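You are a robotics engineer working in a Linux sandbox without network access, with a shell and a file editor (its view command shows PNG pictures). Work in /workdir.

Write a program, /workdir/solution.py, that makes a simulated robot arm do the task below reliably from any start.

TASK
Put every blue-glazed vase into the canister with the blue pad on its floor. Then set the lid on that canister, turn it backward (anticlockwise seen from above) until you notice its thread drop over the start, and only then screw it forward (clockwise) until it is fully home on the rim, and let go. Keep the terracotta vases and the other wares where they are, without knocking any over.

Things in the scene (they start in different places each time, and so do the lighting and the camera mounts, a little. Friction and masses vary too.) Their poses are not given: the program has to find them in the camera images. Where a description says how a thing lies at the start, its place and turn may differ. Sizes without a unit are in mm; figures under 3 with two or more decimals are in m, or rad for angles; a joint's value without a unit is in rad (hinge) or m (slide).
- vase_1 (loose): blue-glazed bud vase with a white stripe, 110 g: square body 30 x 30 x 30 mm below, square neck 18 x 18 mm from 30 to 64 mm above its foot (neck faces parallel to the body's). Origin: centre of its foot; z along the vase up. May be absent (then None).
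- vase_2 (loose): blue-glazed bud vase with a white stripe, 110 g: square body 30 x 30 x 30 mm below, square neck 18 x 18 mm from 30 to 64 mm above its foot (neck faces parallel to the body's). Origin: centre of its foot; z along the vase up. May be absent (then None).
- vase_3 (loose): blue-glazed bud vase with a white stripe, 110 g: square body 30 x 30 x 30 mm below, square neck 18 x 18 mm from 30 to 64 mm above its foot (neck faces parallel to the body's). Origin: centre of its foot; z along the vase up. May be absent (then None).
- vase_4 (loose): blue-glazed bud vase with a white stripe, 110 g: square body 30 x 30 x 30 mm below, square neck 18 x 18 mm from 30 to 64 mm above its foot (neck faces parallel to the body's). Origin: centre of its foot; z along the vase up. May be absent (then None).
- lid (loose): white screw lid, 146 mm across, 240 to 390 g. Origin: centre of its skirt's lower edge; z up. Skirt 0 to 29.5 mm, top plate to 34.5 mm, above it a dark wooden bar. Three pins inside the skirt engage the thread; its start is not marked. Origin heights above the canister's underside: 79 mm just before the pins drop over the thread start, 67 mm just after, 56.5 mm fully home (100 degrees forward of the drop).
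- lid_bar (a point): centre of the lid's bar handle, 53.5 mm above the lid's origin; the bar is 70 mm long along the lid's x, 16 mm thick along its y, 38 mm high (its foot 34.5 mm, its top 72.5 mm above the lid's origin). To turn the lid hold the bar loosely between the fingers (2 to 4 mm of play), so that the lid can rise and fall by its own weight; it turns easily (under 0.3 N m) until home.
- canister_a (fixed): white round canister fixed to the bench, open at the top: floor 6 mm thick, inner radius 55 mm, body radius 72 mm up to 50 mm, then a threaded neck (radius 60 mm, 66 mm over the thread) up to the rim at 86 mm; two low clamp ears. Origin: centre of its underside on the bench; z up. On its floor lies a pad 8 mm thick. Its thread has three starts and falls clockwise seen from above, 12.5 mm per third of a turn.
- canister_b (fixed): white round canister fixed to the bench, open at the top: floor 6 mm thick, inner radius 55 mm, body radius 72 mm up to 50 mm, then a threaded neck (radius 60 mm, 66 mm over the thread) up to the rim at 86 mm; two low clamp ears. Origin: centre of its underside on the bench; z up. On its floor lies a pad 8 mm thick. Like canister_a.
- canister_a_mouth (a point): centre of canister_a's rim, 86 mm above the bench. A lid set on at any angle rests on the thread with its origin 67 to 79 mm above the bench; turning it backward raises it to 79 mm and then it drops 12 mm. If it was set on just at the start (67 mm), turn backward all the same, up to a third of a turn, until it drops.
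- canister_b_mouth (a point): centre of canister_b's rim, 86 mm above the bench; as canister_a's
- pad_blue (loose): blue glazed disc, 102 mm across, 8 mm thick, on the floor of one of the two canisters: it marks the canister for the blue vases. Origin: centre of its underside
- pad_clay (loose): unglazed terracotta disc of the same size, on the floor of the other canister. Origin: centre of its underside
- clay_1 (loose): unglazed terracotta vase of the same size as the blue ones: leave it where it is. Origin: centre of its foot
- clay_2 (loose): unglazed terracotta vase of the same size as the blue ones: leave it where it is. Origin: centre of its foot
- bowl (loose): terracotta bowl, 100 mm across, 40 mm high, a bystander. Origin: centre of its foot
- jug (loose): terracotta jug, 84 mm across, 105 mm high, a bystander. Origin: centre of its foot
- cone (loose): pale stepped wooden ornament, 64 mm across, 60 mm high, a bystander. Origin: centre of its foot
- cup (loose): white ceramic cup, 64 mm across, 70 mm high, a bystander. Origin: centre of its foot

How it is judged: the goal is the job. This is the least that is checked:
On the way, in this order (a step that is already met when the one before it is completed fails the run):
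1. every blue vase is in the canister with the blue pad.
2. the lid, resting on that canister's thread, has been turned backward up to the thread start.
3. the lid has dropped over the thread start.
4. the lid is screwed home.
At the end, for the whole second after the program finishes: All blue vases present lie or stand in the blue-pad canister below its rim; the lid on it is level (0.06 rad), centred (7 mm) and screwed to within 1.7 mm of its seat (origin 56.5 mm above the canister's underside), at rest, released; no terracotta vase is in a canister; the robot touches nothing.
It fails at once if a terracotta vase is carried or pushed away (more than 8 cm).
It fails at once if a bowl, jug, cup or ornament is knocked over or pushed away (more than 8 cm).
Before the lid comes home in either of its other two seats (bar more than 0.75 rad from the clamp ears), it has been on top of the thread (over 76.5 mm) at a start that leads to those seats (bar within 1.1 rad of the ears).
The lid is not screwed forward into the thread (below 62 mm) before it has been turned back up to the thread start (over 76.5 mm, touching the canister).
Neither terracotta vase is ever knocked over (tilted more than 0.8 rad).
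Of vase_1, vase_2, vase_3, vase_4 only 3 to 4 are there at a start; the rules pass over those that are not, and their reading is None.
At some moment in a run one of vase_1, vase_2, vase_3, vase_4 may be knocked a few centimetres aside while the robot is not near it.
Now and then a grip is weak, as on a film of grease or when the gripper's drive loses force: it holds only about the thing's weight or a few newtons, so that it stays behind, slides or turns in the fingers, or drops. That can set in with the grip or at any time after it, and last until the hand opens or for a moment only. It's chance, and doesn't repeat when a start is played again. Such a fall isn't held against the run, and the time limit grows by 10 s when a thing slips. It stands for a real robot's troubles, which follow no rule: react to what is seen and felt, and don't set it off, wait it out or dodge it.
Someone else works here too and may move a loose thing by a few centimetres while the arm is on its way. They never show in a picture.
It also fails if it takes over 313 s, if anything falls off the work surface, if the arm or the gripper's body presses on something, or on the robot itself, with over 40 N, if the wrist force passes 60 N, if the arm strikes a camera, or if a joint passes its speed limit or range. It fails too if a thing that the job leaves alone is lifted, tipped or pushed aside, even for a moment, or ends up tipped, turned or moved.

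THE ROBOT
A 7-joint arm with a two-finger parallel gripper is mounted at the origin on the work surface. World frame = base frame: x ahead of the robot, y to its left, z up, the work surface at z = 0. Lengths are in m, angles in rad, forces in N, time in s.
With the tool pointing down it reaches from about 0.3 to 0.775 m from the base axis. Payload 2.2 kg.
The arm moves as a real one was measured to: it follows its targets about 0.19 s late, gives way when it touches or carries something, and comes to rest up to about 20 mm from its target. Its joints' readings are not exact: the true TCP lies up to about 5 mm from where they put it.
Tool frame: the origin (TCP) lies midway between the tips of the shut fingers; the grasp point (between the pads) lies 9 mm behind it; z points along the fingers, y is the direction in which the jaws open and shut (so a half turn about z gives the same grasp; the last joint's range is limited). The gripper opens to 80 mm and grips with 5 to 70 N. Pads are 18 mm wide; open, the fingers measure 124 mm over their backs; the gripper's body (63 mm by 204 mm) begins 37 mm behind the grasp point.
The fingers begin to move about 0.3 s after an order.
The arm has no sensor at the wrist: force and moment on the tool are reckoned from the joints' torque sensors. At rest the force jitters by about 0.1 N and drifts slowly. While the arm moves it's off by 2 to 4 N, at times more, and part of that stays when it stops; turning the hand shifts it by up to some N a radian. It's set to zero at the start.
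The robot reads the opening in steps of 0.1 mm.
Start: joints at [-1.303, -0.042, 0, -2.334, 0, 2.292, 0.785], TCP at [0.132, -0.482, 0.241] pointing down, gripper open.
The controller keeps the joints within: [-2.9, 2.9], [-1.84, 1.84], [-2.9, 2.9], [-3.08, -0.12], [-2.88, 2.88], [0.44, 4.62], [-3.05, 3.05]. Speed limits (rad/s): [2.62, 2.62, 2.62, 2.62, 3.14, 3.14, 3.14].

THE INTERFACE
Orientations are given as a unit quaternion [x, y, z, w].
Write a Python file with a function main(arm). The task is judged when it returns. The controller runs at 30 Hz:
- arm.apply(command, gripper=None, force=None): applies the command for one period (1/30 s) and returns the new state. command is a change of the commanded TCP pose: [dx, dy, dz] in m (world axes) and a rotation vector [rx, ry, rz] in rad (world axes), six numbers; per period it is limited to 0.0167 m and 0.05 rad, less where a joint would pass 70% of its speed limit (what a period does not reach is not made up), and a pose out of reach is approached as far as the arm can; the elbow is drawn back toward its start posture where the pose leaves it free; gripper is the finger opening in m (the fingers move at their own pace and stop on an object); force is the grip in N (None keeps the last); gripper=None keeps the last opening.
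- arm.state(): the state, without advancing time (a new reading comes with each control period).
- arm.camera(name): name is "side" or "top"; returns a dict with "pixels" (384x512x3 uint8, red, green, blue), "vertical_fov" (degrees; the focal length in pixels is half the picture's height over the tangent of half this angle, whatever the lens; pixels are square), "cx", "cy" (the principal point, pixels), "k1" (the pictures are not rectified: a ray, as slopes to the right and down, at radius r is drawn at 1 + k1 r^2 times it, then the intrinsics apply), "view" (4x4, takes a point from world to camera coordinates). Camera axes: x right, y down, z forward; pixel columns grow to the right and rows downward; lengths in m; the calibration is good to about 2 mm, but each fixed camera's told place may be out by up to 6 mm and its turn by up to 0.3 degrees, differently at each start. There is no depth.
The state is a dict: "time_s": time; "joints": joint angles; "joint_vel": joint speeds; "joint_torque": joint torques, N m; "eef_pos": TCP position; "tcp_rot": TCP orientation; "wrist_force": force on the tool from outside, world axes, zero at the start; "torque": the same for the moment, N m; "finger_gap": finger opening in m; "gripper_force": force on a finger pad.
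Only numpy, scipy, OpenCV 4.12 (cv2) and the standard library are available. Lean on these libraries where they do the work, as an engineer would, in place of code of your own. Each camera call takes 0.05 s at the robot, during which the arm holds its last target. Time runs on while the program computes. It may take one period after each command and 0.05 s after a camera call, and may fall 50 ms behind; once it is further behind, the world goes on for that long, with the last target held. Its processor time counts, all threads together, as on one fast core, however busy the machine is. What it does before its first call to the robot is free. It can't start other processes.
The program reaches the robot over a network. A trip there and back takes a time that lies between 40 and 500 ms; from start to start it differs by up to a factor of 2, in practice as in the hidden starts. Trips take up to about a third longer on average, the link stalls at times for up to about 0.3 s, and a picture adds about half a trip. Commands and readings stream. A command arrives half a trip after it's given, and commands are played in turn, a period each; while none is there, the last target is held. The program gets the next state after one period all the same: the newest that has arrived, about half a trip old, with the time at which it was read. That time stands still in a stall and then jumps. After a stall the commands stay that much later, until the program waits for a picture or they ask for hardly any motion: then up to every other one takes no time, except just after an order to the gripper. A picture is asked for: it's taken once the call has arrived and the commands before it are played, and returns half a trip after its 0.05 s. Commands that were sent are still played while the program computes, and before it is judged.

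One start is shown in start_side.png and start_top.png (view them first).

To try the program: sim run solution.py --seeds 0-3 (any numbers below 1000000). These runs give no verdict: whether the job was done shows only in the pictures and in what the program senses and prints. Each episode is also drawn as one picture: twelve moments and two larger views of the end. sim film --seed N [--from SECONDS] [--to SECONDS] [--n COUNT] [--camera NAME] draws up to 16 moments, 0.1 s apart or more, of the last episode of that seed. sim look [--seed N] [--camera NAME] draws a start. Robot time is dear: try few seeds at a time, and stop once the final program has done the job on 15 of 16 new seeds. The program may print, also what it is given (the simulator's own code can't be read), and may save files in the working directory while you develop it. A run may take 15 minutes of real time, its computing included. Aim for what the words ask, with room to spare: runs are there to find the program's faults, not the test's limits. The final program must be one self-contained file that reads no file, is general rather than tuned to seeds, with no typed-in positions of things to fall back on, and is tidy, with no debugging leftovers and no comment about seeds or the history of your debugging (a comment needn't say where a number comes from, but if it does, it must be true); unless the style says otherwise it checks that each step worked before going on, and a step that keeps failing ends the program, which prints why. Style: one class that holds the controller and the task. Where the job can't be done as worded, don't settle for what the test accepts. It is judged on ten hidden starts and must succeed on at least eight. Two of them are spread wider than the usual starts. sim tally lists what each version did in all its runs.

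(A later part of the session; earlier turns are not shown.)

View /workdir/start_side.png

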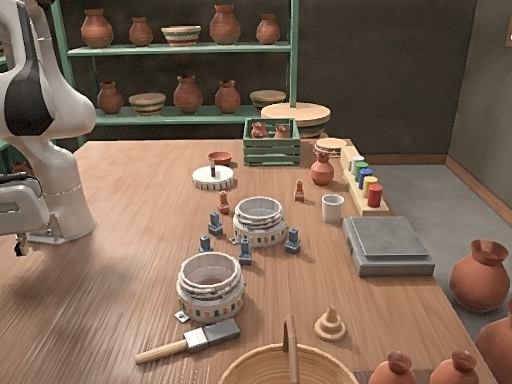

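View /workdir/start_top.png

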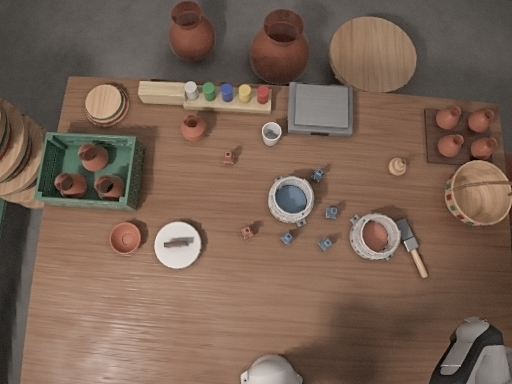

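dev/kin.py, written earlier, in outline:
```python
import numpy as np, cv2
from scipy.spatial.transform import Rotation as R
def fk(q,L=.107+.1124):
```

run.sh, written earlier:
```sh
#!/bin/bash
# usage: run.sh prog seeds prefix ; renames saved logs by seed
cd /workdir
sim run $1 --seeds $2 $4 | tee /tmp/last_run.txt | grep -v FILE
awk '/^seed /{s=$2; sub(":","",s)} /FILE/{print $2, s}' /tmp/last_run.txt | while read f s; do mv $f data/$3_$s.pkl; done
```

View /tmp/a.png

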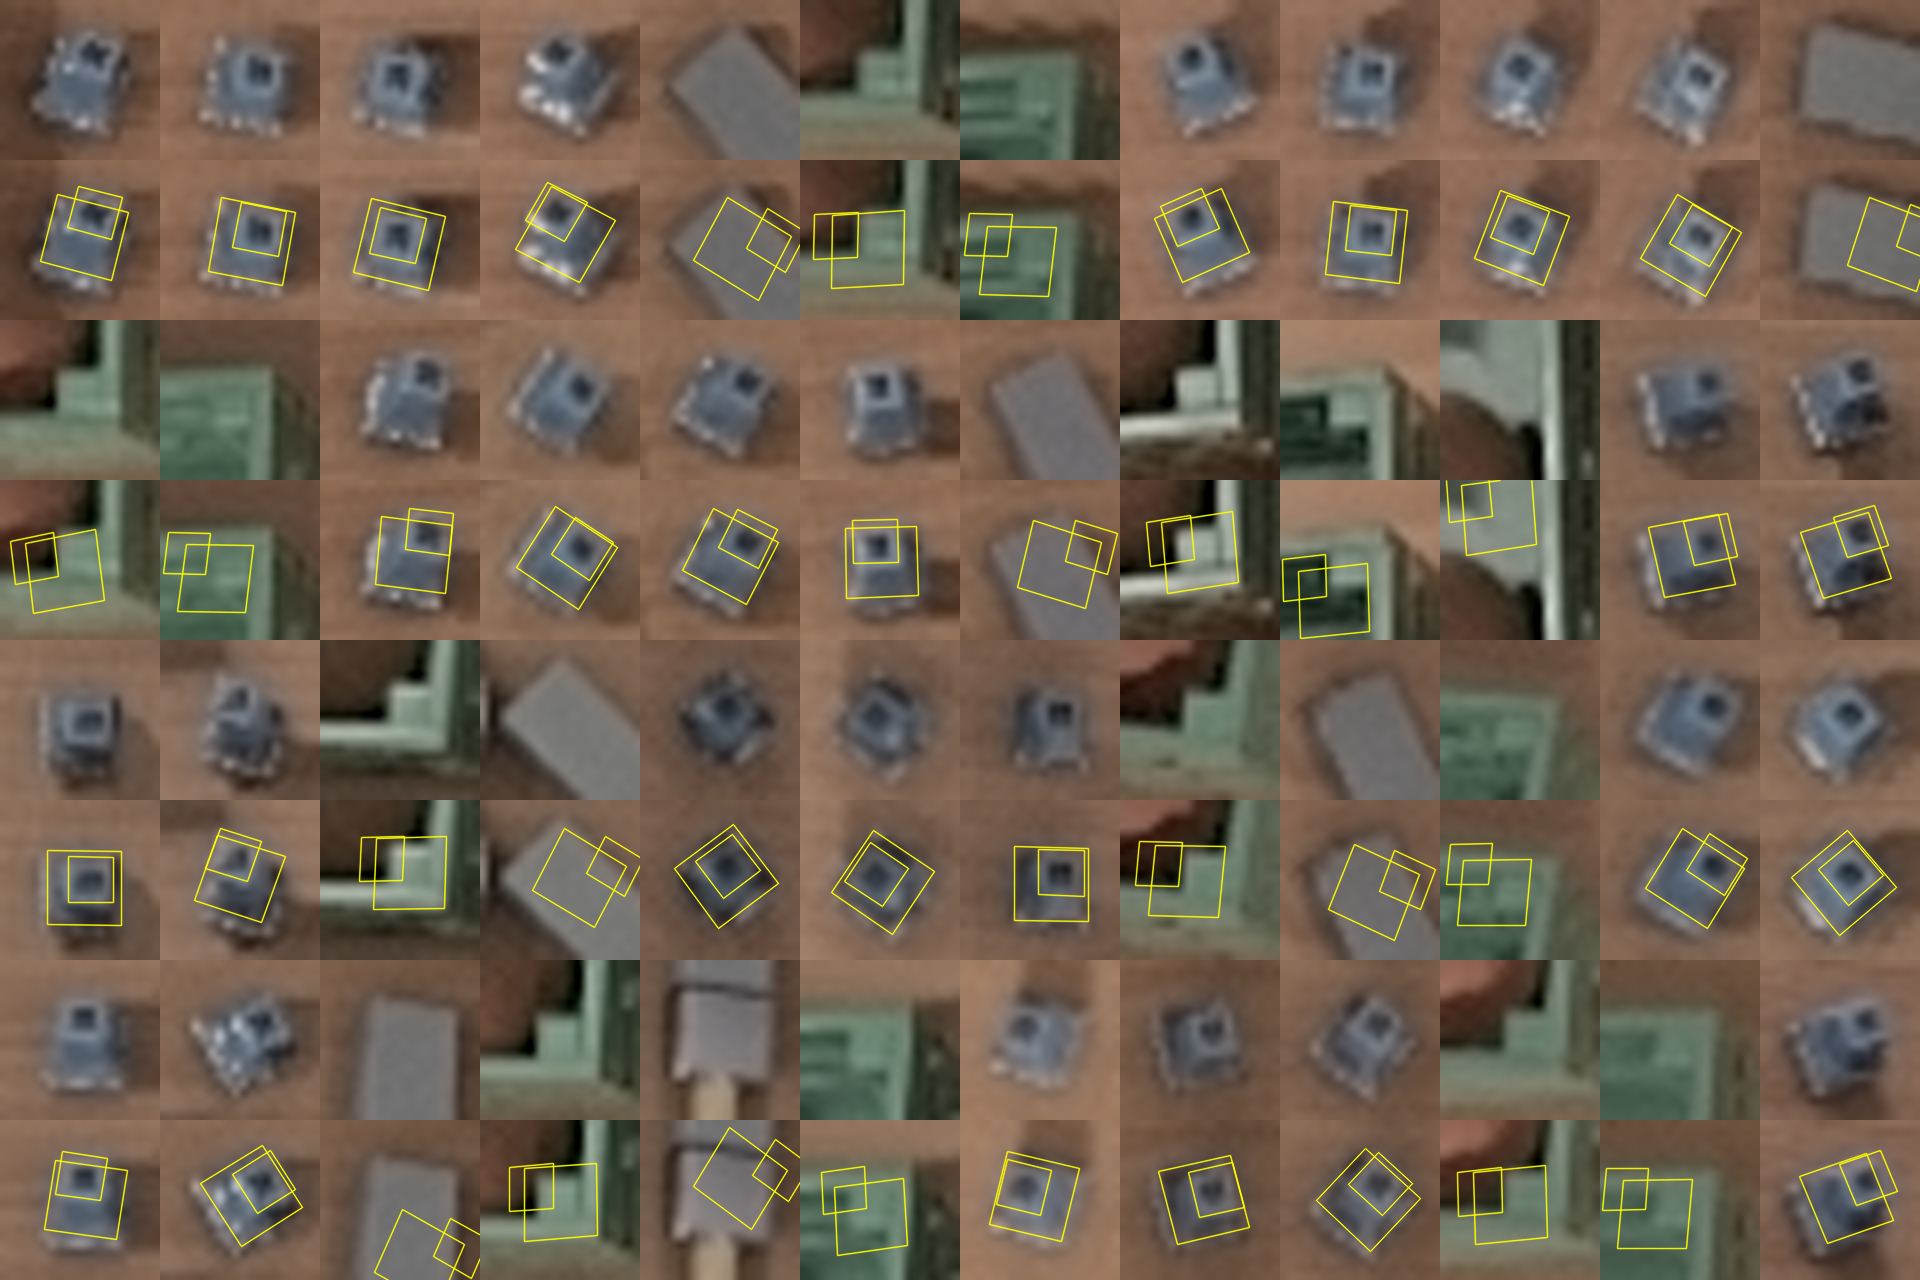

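```bash
cd /workdir; cat > dev/dyn2.py <<'E'
import numpy as np, pickle, time
from scipy.spatial.transform import Rotation as R
def main(arm):
    s=arm.state(); P=s['eef_pos'].copy(); Q=R.from_quat(s['tcp_rot']); log=[]; rng=np.random.default_rng(1)
    A=[0.,7.5]; last=[np.zeros(6)]; tag=[0]
    def step(d,r):
        nonlocal P,Q
        w=A[0]*np.sin(2*np.pi*A[1]*len(log)/30+np.pi/4)*np.array([.006,.004,0,.01,-.01,.02])
        s=arm.apply(np.r_[d,r]+w-last[0]); last[0]=w; P=P+d; Q=R.from_rotvec(r)*Q
        log.append((s,P.copy(),Q.as_quat(),tag[0]))
    def down(y): return R.from_euler('z',y)*R.from_euler('x',np.pi)
    def go(p,q,T,hold):
        n=int(T*30); d=np.array(p)-P; r=(q*Q.inv()).as_rotvec()
        u=np.linspace(0,1,n+1); w=np.diff(u*u*(3-2*u))
        for k in w: step(d*k,r*k)
        for _ in range(int(hold*30)): step(np.zeros(3),np.zeros(3))
    for c,y in (([.42,-.25,.18],-.3),([.68,.0,.17],.8),([.5,.25,.18],-.5)):
        tag[0]=0; go(c,down(y),3,1.5); tag[0]=1
        for k in range(9): go(c+rng.uniform(-.025,.025,3),R.from_rotvec(rng.uniform(-.07,.07,3))*down(y),1.6,.4)
    go(c,down(y),1.5,.5)
    for a in ((1,7.5),(1,5)):
        A[:]=a; tag[0]=2
        for d in ([.004,0,0],[-.004,0,0],[0,.004,0],[0,-.004,0],[0,0,.004],[0,0,-.004]): go(P+d,Q,.2,1)
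    f='data/tmp_%d.pkl'%time.time_ns(); print('FILE',f); pickle.dump(log,open(f,'wb'))
E
dev/run.sh dev/dyn2.py 1 dyn2
python3 - <<'E'
import sys; sys.path.insert(0,'dev')
from kin import *; import pickle
log=pickle.load(open('data/dyn2_1.pkl','rb'))
log=log[-520:]
t=np.array([l[0]['time_s'] for l in log]); P=np.array([l[1] for l in log]); X=np.array([l[0]['eef_pos'] for l in log])
Er=np.array([(R.from_quat(l[0]['tcp_rot'])*R.from_quat(l[2]).inv()).as_rotvec() for l in log])
plot('/tmp/a.png',t,[('xyz'[j],np.c_[P[:,j],X[:,j]]*1e3) for j in range(3)]+[('rot',Er),('F',[l[0]['wrist_force'] for l in log])],H=170)
E
```

View /tmp/a.png

```text
seed 1: ran (85.4 s)
  peaks (forces smoothed over 0.04 s; joint_speed as a share of its limit): {'wrist_N': 0.81, 'joint_speed': 0.27}; upsets: ['vase_3 knocked at 41.4 s']
  printed:
seed 1 drawn, picture: /workdir/pics/film_20_1.png
1 run
```

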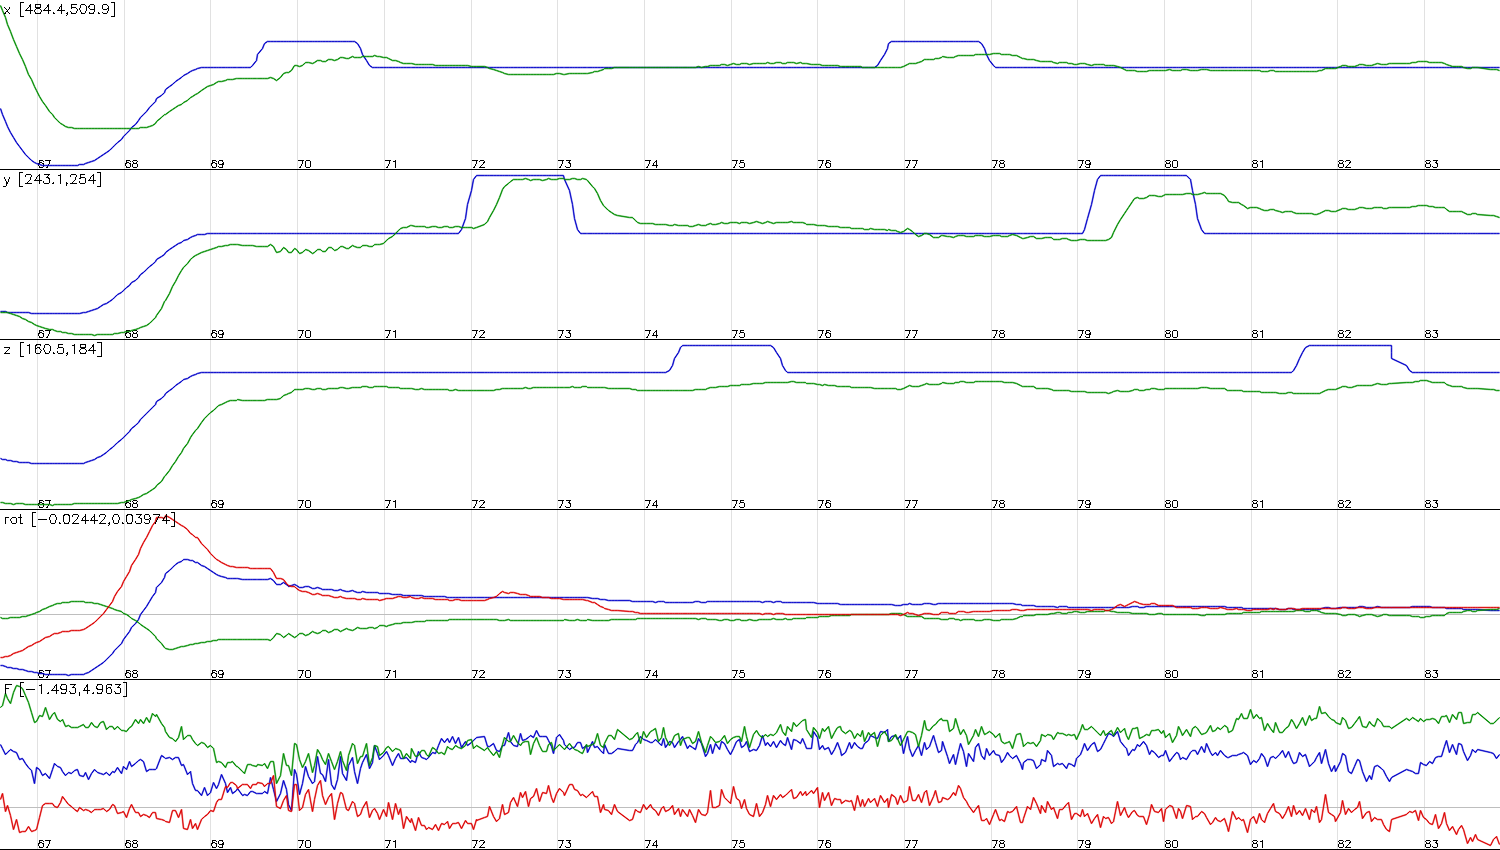

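```bash
cd /workdir; cat > dev/fit.py <<'E'
import sys; sys.path.insert(0,'dev')
from kin import *; import pickle
from scipy.optimize import least_squares
from scipy.ndimage import uniform_filter1d
np.set_printoptions(precision=3,suppress=True,linewidth=150)
log=[l for l in pickle.load(open('data/dyn2_1.pkl','rb'))]
t=np.array([l[0]['time_s'] for l in log]); v=uniform_filter1d(np.array([l[0]['joint_vel'] for l in log]),3,axis=0)
tag=np.array([l[3] for l in log]); Js=np.array([fk(l[0]['joints'])[2] for l in log]); Jp=np.linalg.pinv(Js)
P=np.array([l[1] for l in log]); Q=R.from_quat([l[2] for l in log]); X=np.array([l[0]['eef_pos'] for l in log]); O=R.from_quat([l[0]['tcp_rot'] for l in log])
ok=(tag==1)&(np.gradient(t)>.02)&(np.gradient(t)<.045)
for lag in (2,3,4,5,6):
    idx=np.maximum(np.arange(len(t))-lag,0)
    e=np.c_[P[idx]-X,(Q[idx]*O.inv()).as_rotvec()]; dq=np.einsum('nij,nj->ni',Jp,e); xv=np.einsum('nij,nj->ni',Js,v)
    Kq=np.array([40,30,50,25,35,25,10.]); m=(np.abs(v)>.006)&ok[:,None]
    def tau(p):
        return Kq*dq+np.einsum('nij,ni->nj',Js,np.repeat(p[:2]*[100,1],3)*e-np.repeat(p[2:4],3)*xv)-p[4:11]*v-p[11:18]
    def res(p): return ((tau(p)-p[18:25]*np.sign(v)))[m]
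    f=least_squares(res,np.r_[4,15,37,2,4,6,5,5,3,2,1,np.zeros(7),np.ones(7)*.5],loss='soft_l1',f_scale=.1); p=f.x
    r=tau(p)-p[18:25]*np.sign(v)
    print(lag,'Kx',p[:4],'D',p[4:11],'\n b',p[11:18],'f',p[18:25],'rms',np.array([r[m[:,j],j].std() for j in range(7)]),m.sum(0))
    if lag==4: T=tau(p); plot('/tmp/a.png',t,[(f'j{j+1}',np.c_[np.clip(T[:,j],-1.6,1.6),np.clip(v[:,j]*30,-.3,.3)]) for j in range(7)],H=160)
E
python3 dev/fit.py
```

View /tmp/a.png

```text
2 Kx [ 0.236 -3.681  3.264 -1.099] D [5.504 9.24  7.184 8.385 9.984 5.743 2.785] 
 b [-0.064 -0.264  0.242 -0.053  0.099 -0.202  0.015] f [0.312 0.47  0.227 0.628 0.427 0.659 0.166] rms [0.289 0.203 0.292 0.264 0.281 0.142 0.074] [682 639 686 786 743 644 669]
3 Kx [ 0.353 -3.175  4.084 -1.008] D [5.074 8.332 6.67  7.842 8.93  5.02  2.529] 
 b [-0.055 -0.286  0.254 -0.039  0.097 -0.201  0.019] f [0.31  0.5   0.233 0.627 0.44  0.668 0.174] rms [0.271 0.181 0.285 0.246 0.27  0.126 0.069] [682 639 686 786 743 644 669]
4 Kx [ 0.428 -2.721  3.333 -0.926] D [4.653 7.423 5.958 7.254 7.827 4.278 2.25 ] 
 b [-0.048 -0.3    0.26  -0.03   0.096 -0.201  0.022] f [0.306 0.521 0.239 0.625 0.45  0.675 0.181] rms [0.254 0.161 0.277 0.233 0.262 0.116 0.066] [682 639 686 786 743 644 669]
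5 Kx [ 0.465 -2.342  1.647 -0.86 ] D [4.178 6.554 5.132 6.607 6.716 3.525 1.956] 
 b [-0.042 -0.307  0.261 -0.024  0.095 -0.202  0.024] f [0.3   0.534 0.241 0.621 0.454 0.679 0.187] rms [0.239 0.144 0.268 0.227 0.257 0.111 0.064] [682 639 686 786 743 644 669]
6 Kx [ 0.478 -2.098 -0.264 -0.826] D [3.581 5.736 4.276 5.889 5.601 2.749 1.658] 
 b [-0.036 -0.31   0.257 -0.022  0.1   -0.202  0.025] f [0.293 0.537 0.239 0.615 0.45  0.68  0.19 ] rms [0.225 0.131 0.256 0.227 0.253 0.111 0.063] [682 639 686 786 743 644 669]
```

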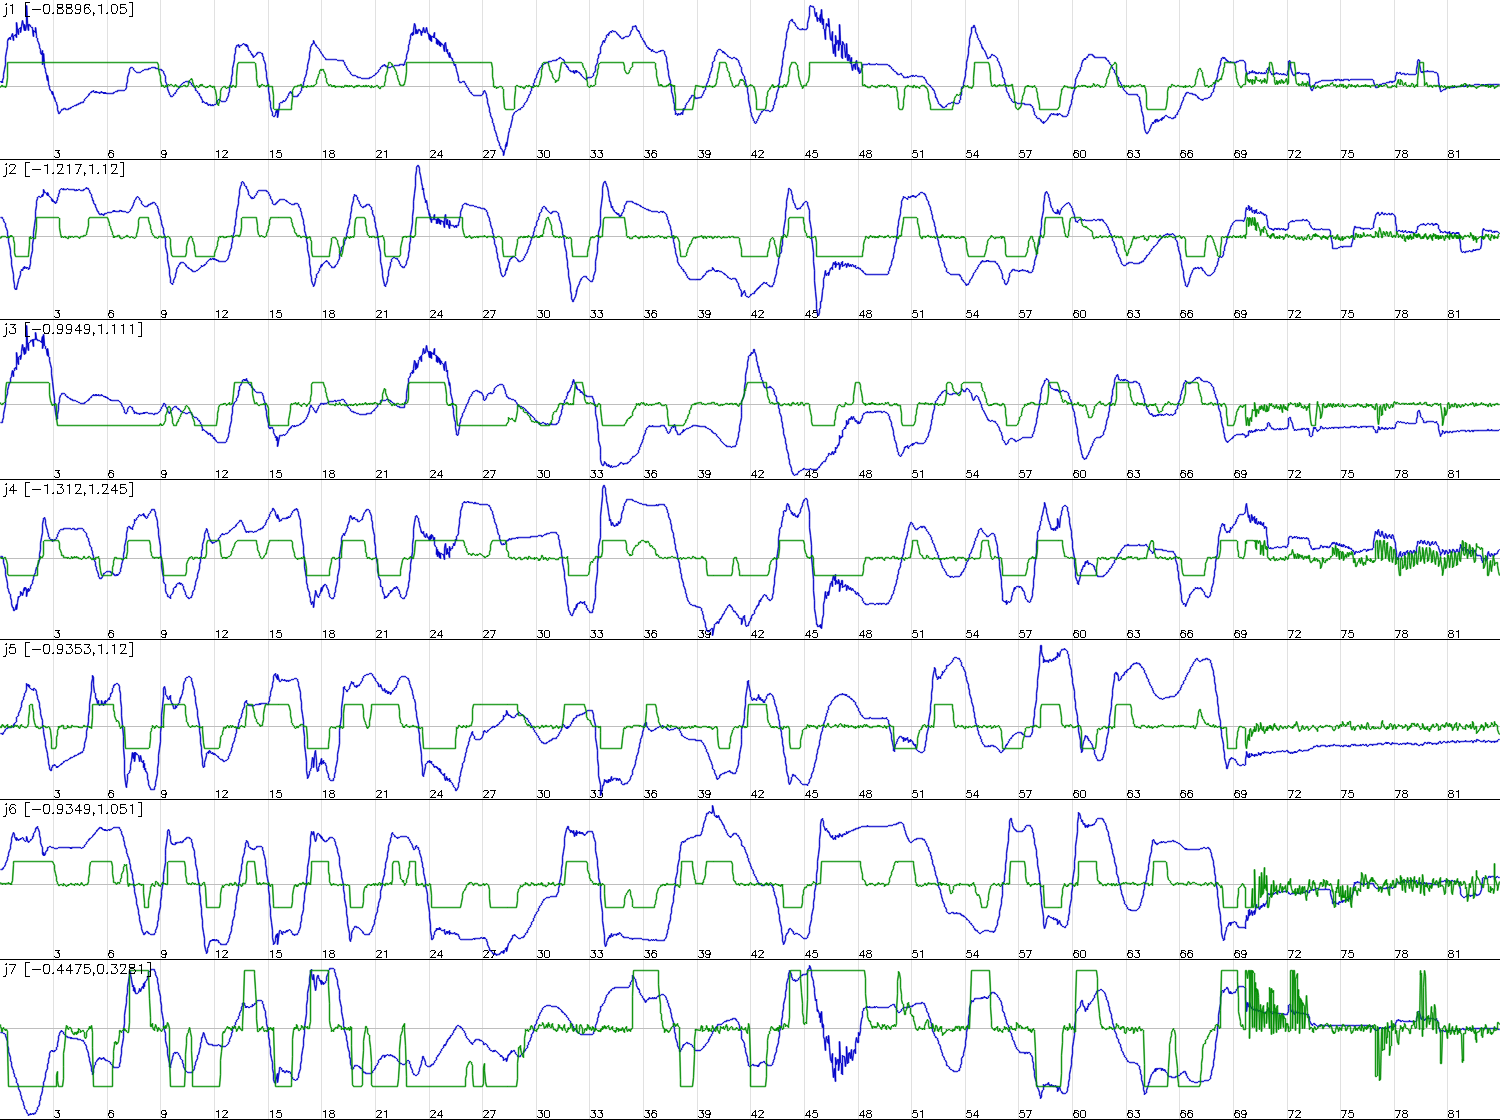

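```bash
cd /workdir; cat > dev/fit.py <<'E'
import sys; sys.path.insert(0,'dev')
from kin import *; import pickle
from scipy.optimize import least_squares
from scipy.ndimage import uniform_filter1d
np.set_printoptions(precision=2,suppress=True,linewidth=170)
log=[l for l in pickle.load(open('data/dyn2_1.pkl','rb'))]
t=np.array([l[0]['time_s'] for l in log]); v=uniform_filter1d(np.array([l[0]['joint_vel'] for l in log]),3,axis=0)
tag=np.array([l[3] for l in log]); Js=np.array([fk(l[0]['joints'])[2] for l in log]); Jp=np.linalg.pinv(Js)
P=np.array([l[1] for l in log]); Q=R.from_quat([l[2] for l in log]); X=np.array([l[0]['eef_pos'] for l in log]); O=R.from_quat([l[0]['tcp_rot'] for l in log])
ok=(tag==1)&(np.gradient(t)>.02)&(np.gradient(t)<.045)
Kq=np.array([40,30,50,25,35,25,10.]); m=(np.abs(v)>.006)&ok[:,None]
for L in (.107,.16,.2194):
 Jf=np.array([fk(l[0]['joints'],L)[2] for l in log])
 for kx in (200,400,750):
  best=None
  for lag in (3,4,5,6,7):
    idx=np.maximum(np.arange(len(t))-lag,0)
    e=np.c_[P[idx]-X,(Q[idx]*O.inv()).as_rotvec()]; dq=np.einsum('nij,nj->ni',Jp,e); xv=np.einsum('nij,nj->ni',Jf,v); ef=np.einsum('nij,nj->ni',Jf,dq)
    def tau(p):
        return Kq*dq+np.einsum('nij,ni->nj',Jf,np.repeat([kx,15],3)*ef-np.repeat(p[2:4],3)*xv)-p[4:11]*v-p[11:18]
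    def res(p): return ((tau(p)-p[18:25]*np.sign(v)))[m]
    f=least_squares(res,np.r_[4,15,37,2,4,6,5,5,3,2,1,np.zeros(7),np.ones(7)*.5],loss='soft_l1',f_scale=.1); p=f.x
    r=tau(p)-p[18:25]*np.sign(v)
    if best is None or f.cost<best[0]: best=(f.cost,lag,p,np.array([r[m[:,j],j].std() for j in range(7)])/p[18:25],tau(p))
  p=best[2]; print(L,kx,best[1],'D',p[2:11],'\n   b',p[11:18],'f',p[18:25],'rel',best[3])
  if L==.107 and kx==400: T=best[4]; plot('/tmp/a.png',t,[(f'j{j+1}',np.c_[np.clip(T[:,j],-2.6,2.6),np.clip(v[:,j]*30,-.3,.3)]) for j in range(7)],H=160)
E
python3 dev/fit.py
```

View /tmp/a.png

```text
0.107 200 7 D [2.54 1.85 1.5  5.21 3.06 4.59 2.5  1.02 0.57] 
   b [-0.11 -0.64  0.27  0.18  0.15 -0.18  0.13] f [0.44 0.92 0.32 0.66 0.58 0.94 0.44] rel [0.58 0.21 1.07 0.3  0.56 0.14 0.11]
0.107 400 7 D [32.29  1.   -5.22  3.38  3.07  2.71  2.87  1.38  0.84] 
   b [-0.05 -1.06  0.43  0.4   0.15 -0.13  0.13] f [0.69 1.32 0.35 0.94 0.6  0.87 0.44] rel [0.47 0.24 1.04 0.24 0.56 0.15 0.11]
0.107 750 7 D [ 82.02   0.34 -14.95   0.4    1.24  -0.38   3.19   1.45   1.06] 
   b [ 0.04 -1.79  0.63  0.78  0.14 -0.05  0.13] f [1.11 1.97 0.46 1.4  0.6  0.76 0.44] rel [0.43 0.32 1.09 0.27 0.55 0.21 0.13]
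0.16 200 7 D [4.56 1.96 1.02 4.78 3.01 4.5  2.45 0.56 0.53] 
   b [-0.07 -0.64  0.28  0.18  0.16 -0.19  0.13] f [0.4  0.88 0.37 0.66 0.59 0.95 0.44] rel [0.56 0.21 1.06 0.35 0.55 0.14 0.12]
0.16 400 7 D [33.83  1.22 -4.66  2.75  4.01  2.33  2.75  0.45  0.77] 
   b [ 0.01 -1.06  0.46  0.39  0.17 -0.14  0.13] f [0.59 1.26 0.4  0.95 0.6  0.89 0.44] rel [0.48 0.25 1.05 0.3  0.55 0.18 0.11]
0.16 750 7 D [ 81.01   0.49 -11.77  -0.14   0.03  -0.66   3.08   0.13   1.01] 
   b [ 0.13 -1.78  0.76  0.75  0.19 -0.06  0.13] f [0.85 1.83 0.61 1.44 0.61 0.78 0.44] rel [0.52 0.34 0.89 0.3  0.54 0.34 0.12]
0.2194 200 7 D [7.92 1.9  0.54 4.65 2.29 4.18 2.51 0.18 0.55] 
   b [-0.04 -0.63  0.32  0.17  0.18 -0.19  0.13] f [0.34 0.84 0.42 0.63 0.6  0.98 0.44] rel [0.63 0.24 1.06 0.46 0.55 0.16 0.11]
0.2194 400 7 D [37.02  1.43 -3.18  2.3   3.16  1.82  2.67 -0.49  0.71] 
   b [ 0.06 -1.04  0.55  0.38  0.2  -0.15  0.13] f [0.44 1.19 0.46 0.89 0.61 0.96 0.44] rel [0.69 0.27 1.12 0.45 0.55 0.24 0.11]
0.2194 750 7 D [84.32  0.62 -8.78 -0.88  4.77 -1.12  3.01 -1.13  0.97] 
   b [ 0.25 -1.74  0.95  0.75  0.25 -0.07  0.13] f [0.61 1.71 0.61 1.32 0.63 0.89 0.44] rel [0.87 0.36 1.12 0.47 0.55 0.46 0.12]
```

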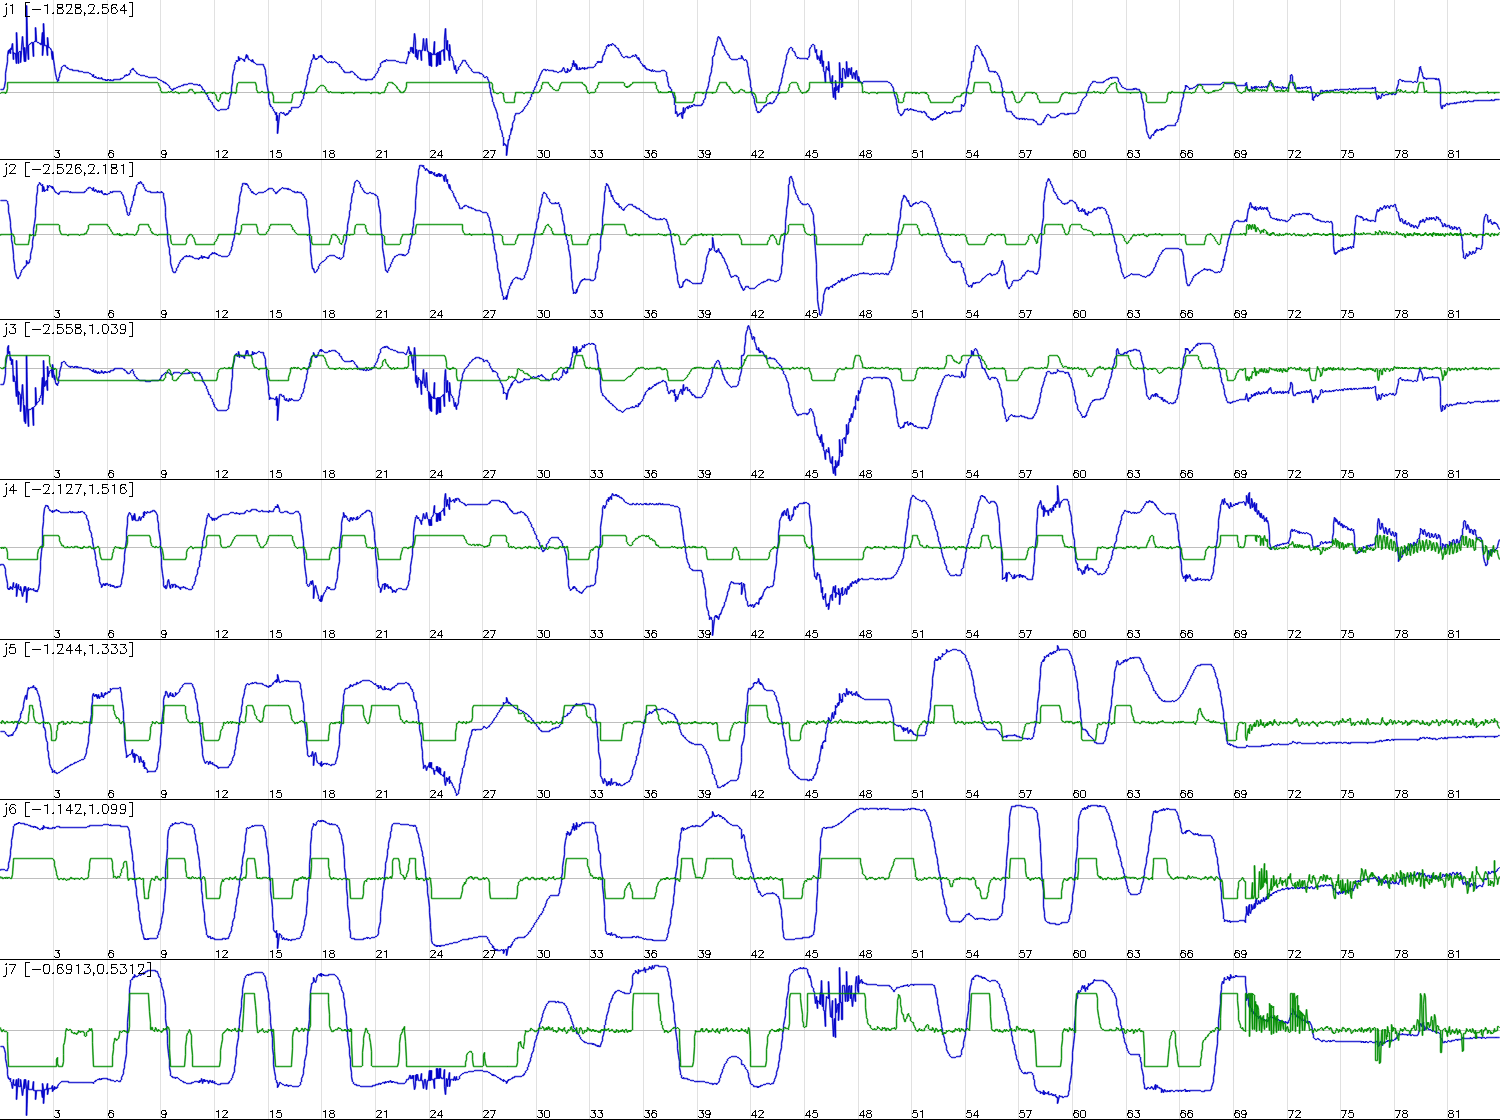

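```bash
cd /workdir; cat > dev/ctl.py <<'E'
from collections import deque
import numpy as np
from scipy.spatial.transform import Rotation
PERIOD = 1 / 30
LINKS = ((0, 0.333, 0), (0, 0, -1), (0, 0.316, 1), (0.0825, 0, 1), (-0.0825, 0.384, -1), (0, 0, 1), (0.088, 0, 1))
FLANGE, TOOL = 0.107, 0.2196
JOINT_SPRING = np.diag([40.0, 30, 50, 25, 35, 25, 10])
FLANGE_SPRING = np.diag([400.0] * 3 + [15.0] * 3)
FRICTION = np.array([0.6, 1.3, 0.4, 0.95, 0.6, 0.87, 0.44])
PAR=dict(c=.7,eps=.002,k=1.2,dz=.0005,leak=1.0)
def wrap(angle, period):
    return (angle + period / 2) % period - period / 2
def jacobians(joints):
    frame, axes, origins = np.eye(4), [], []
    for (a, d, twist), angle in zip(LINKS, joints):
        ca, sa, c, s = 1 - abs(twist), twist, np.cos(angle), np.sin(angle)
        frame = frame @ [[c, -s, 0, a], [s * ca, c * ca, -sa, -d * sa], [s * sa, c * sa, ca, d * ca], [0, 0, 0, 1]]
        axes.append(frame[:3, 2])
        origins.append(frame[:3, 3])
    return [np.hstack([np.cross(axes, origins[-1] + reach * axes[-1] - origins), axes]).T for reach in (TOOL, FLANGE)]
def tool_rotation(pose):
    return Rotation.from_euler("ZYX", [pose[3], pose[4], np.pi])
class Ctl:
    def __init__(self, arm):
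        self.arm = arm
        self.state = arm.state()
        self.sent = self.state["eef_pos"].copy(), Rotation.from_quat(self.state["tcp_rot"])
        self.goal = np.r_[self.sent[0], self.sent[1].as_euler("ZYX")[0], 0.0]
        self.trail = deque([self.goal], maxlen=27)
        self.trim = np.zeros(6)
    def error(self, pose):
        turn = tool_rotation(pose) * Rotation.from_quat(self.state["tcp_rot"]).inv()
        return np.r_[pose[:3] - self.state["eef_pos"], turn.as_rotvec()]
    def tick(self):
        tool, flange = jacobians(self.state["joints"])
        to_joints = np.linalg.pinv(tool)
        yielding = tool @ np.linalg.inv(JOINT_SPRING + flange.T @ FLANGE_SPRING @ flange)
        ahead = self.error(self.goal)
        self.trail.append(self.goal)
        trail = np.array(self.trail)
        gaps = (trail - self.goal)[:, [0,1,2,3]] + ahead[[0,1,2,5]]
        nearest = trail[np.argmin(((gaps * [1,1,1,.1]) ** 2).sum(1))]
        speed = np.linalg.norm((trail[0] - self.goal) * [1,1,1,.1,.1])
        if speed < 0.06:
            e = to_joints @ self.error(nearest)
            e = e - np.clip(e, -PAR['dz'], PAR['dz'])
            self.trim += PAR['k'] * PERIOD * np.clip(tool @ e, -LIM, LIM)
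        else:
            self.trim *= 1 - PAR['leak'] * PERIOD
        push = self.trim + yielding @ (PAR['c'] * FRICTION * np.clip(to_joints @ ahead / PAR['eps'], -1, 1))
        position, rotation = self.goal[:3] + push[:3], Rotation.from_rotvec(push[3:]) * tool_rotation(self.goal)
        shift, turn = position - self.sent[0], (rotation * self.sent[1].inv()).as_rotvec()
        shift *= min(1, 0.016 / (np.linalg.norm(shift) + 1e-9))
        turn *= min(1, 0.048 / (np.linalg.norm(turn) + 1e-9))
        self.sent = self.sent[0] + shift, Rotation.from_rotvec(turn) * self.sent[1]
        self.state = self.arm.apply(np.r_[shift, turn])
    def move(self, pose, speed=.28):
        start = self.goal; way = np.array(pose) - start
        T = max(np.linalg.norm(way[:3]) / speed, np.abs(way[3:]).max() / .85) * 1.3 + .3
        u = np.linspace(0, 1, int(T / PERIOD) + 1)[1:]
        for k in u * u * (3 - 2 * u):
            self.goal = start + k * way; self.tick()
LIM=np.array([.005]*3+[.03]*3)
E
cat > dev/fake.py <<'E'
import sys; sys.path.insert(0,'dev')
from kin import *; import ctl; from ctl import Ctl, jacobians
from collections import deque
class Fake:
    def __init__(s,delay,rng):
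        s.q=np.array([-.5,-.1,0,-2.3,0,2.2,.3]); s.qd=s.q.copy(); s.v=np.zeros(7); s.buf=deque(maxlen=delay+2)
        s.f=ctl.FRICTION*rng.uniform(.75,1.3,7); s.b=np.array([0,-1.06,.3,.4,.15,-.13,.13])+rng.normal(0,.2,7)*s.f; s.t=0; s.X=[]
        s.p,s.M,_=fk(s.qd,.2196); s.buf.append(s.read())
    def read(s):
        p,M,_=fk(s.q,.2196); return dict(eef_pos=p,tcp_rot=R.from_matrix(M).as_quat(),joints=s.q.copy(),time_s=s.t)
    def state(s): return s.buf[0]
    def apply(s,c):
        s.p=s.p+c[:3]; s.M=R.from_rotvec(c[3:]).as_matrix()@s.M
        p,M,J=fk(s.qd,.2196); Jp=np.linalg.pinv(J)
        s.qd=s.qd+Jp@np.r_[s.p-p,R.from_matrix(s.M@M.T).as_rotvec()]+(np.eye(7)-Jp@J)@(np.eye(7)[2]*-s.qd[2]*.025)
        Jf=jacobians(s.q)[1]; K=ctl.JOINT_SPRING+Jf.T@ctl.FLANGE_SPRING@Jf
        dt=1/30; D=np.diag([4,6,5,5,3,2,1.])+Jf.T@np.diag([37]*3+[2]*3)@Jf+K*dt
        tau=K@(s.qd-s.q)-s.b
        for _ in range(12):
            for j in range(7):
                r=tau[j]-D[j]@s.v+D[j,j]*s.v[j]; s.v[j]=np.sign(r)*max(abs(r)-s.f[j],0)/D[j,j]
        s.q=s.q+s.v*dt; s.t+=dt; s.buf.append(s.read()); s.X.append(s.buf[-1]['eef_pos']); return s.buf[0]
def trial(delay,seed):
    rng=np.random.default_rng(seed); a=Fake(delay,rng); c=Ctl(a); out=[]
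    for k in range(3):
        g=np.r_[rng.uniform(.4,.68),rng.uniform(-.3,.3),.175,rng.uniform(-1,1),0]
        c.move(g); g[2]=.085; c.move(g,.15); n=0
        while n<150 and not (n>8 and np.linalg.norm(c.error(g)[:2])<.0012 and abs(c.error(g)[2])<.002): c.tick(); n+=1
        i=len(a.X); g[2]=.048; c.move(g,.035)
        for _ in range(20): c.tick()
        X=np.array(a.X[i:])-g[:3]; out.append([n/30,np.linalg.norm(X[:,:2],axis=1).max()*1e3,np.linalg.norm(X[-1,:2])*1e3,abs(X[-1,2])*1e3,np.linalg.norm(c.error(g)[3:])*1e3])
        g[2]=.175; c.move(g,.15)
    return out
def job(p):
    ctl.PAR.update(p); s=str(p)
    for d in (3,13):
        o=np.concatenate([trial(d,k) for k in range(5)]); s+=f'\n   d{d} mean {o.mean(0).round(1)} max {o.max(0).round(1)}'
    return s
if __name__=='__main__':
    from multiprocessing import Pool
    b=dict(ctl.PAR)
    for r in Pool(4).map(job,[{**b,**x} for x in eval(sys.argv[1])]): print(r)
E
time OMP_NUM_THREADS=1 python3 dev/fake.py "[{},dict(c=0),dict(c=.5),dict(c=.85),dict(eps=.001),dict(eps=.004),dict(k=.8),dict(k=1.8),dict(leak=0),dict(dz=0),dict(dz=.001),dict(c=.6,k=1.5,leak=.3)]"
```

```text
{'c': 0.7, 'eps': 0.002, 'k': 1.2, 'dz': 0.0005, 'leak': 1.0}
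   d3 mean [1.  1.  0.4 1.  1.9] max [2.3 1.6 0.7 1.7 4.5]
   d13 mean [1.7 0.9 0.4 1.4 2.6] max [2.6 1.4 0.8 2.8 7.7]
{'c': 0, 'eps': 0.002, 'k': 1.2, 'dz': 0.0005, 'leak': 1.0}
   d3 mean [1.6 1.5 0.6 0.6 2.4] max [2.  4.1 2.  1.2 6.6]
   d13 mean [1.8 1.8 1.  0.2 4.4] max [ 2.3  4.6  3.6  0.5 13.9]
{'c': 0.5, 'eps': 0.002, 'k': 1.2, 'dz': 0.0005, 'leak': 1.0}
   d3 mean [1.3 1.1 0.3 0.6 1.5] max [3.2 2.3 0.7 1.9 2.9]
   d13 mean [1.4 1.  0.4 0.5 2.7] max [2.2 2.5 1.  1.8 6.8]
{'c': 0.85, 'eps': 0.002, 'k': 1.2, 'dz': 0.0005, 'leak': 1.0}
   d3 mean [1.1 1.1 0.4 0.7 1.5] max [3.4 2.5 0.7 1.8 3.4]
   d13 mean [1.3 1.4 0.3 1.5 3.1] max [2.3 2.6 0.8 3.6 7.7]
{'c': 0.7, 'eps': 0.001, 'k': 1.2, 'dz': 0.0005, 'leak': 1.0}
   d3 mean [0.8 1.  0.2 1.2 1.4] max [2.  1.5 0.7 2.  3.8]
   d13 mean [1.6 1.  0.4 1.4 2.8] max [2.8 1.5 0.9 2.8 5.9]
{'c': 0.7, 'eps': 0.004, 'k': 1.2, 'dz': 0.0005, 'leak': 1.0}
   d3 mean [1.3 1.1 0.6 0.6 2.2] max [2.3 1.5 1.  1.4 4. ]
   d13 mean [1.8 0.9 0.3 1.4 2.8] max [2.6 1.7 0.8 2.7 8.8]
{'c': 0.7, 'eps': 0.002, 'k': 0.8, 'dz': 0.0005, 'leak': 1.0}
   d3 mean [1.4 1.1 0.4 1.  2. ] max [2.9 1.7 1.  1.9 3.4]
   d13 mean [2.  1.  0.3 1.3 2.7] max [3.1 1.3 0.7 3.1 7.2]
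{'c': 0.7, 'eps': 0.002, 'k': 1.8, 'dz': 0.0005, 'leak': 1.0}
   d3 mean [0.6 1.  0.3 0.9 1.5] max [1.4 1.5 0.6 1.6 2.4]
   d13 mean [1.2 1.3 0.6 1.3 4.5] max [ 2.1  2.   1.1  3.  10.1]
{'c': 0.7, 'eps': 0.002, 'k': 1.2, 'dz': 0.0005, 'leak': 0}
   d3 mean [0.8 1.  0.3 0.9 1.8] max [2.  1.5 0.6 1.8 3.3]
   d13 mean [1.3 1.1 0.3 0.8 2.9] max [2.6 2.  0.7 2.8 8.3]
{'c': 0.7, 'eps': 0.002, 'k': 1.2, 'dz': 0, 'leak': 1.0}
   d3 mean [0.8 1.  0.3 0.9 1.8] max [1.9 1.5 0.6 1.6 5.8]
   d13 mean [1.6 0.9 0.3 1.4 3.3] max [2.6 1.6 0.8 2.8 7. ]
{'c': 0.7, 'eps': 0.002, 'k': 1.2, 'dz': 0.001, 'leak': 1.0}
   d3 mean [1.1 1.1 0.5 1.1 2. ] max [3.  1.6 1.  1.9 3.3]
   d13 mean [1.8 1.  0.4 1.4 2. ] max [2.8 1.5 0.8 2.9 7.6]
{'c': 0.6, 'eps': 0.002, 'k': 1.5, 'dz': 0.0005, 'leak': 0.3}
   d3 mean [0.9 1.  0.3 0.6 1.7] max [2.  1.9 0.8 1.2 3.3]
   d13 mean [1.3 1.  0.4 0.6 3.6] max [2.9 2.1 0.7 2.2 8.4]

real	0m16.197s
user	1m2.557s
sys	0m0.073s
```

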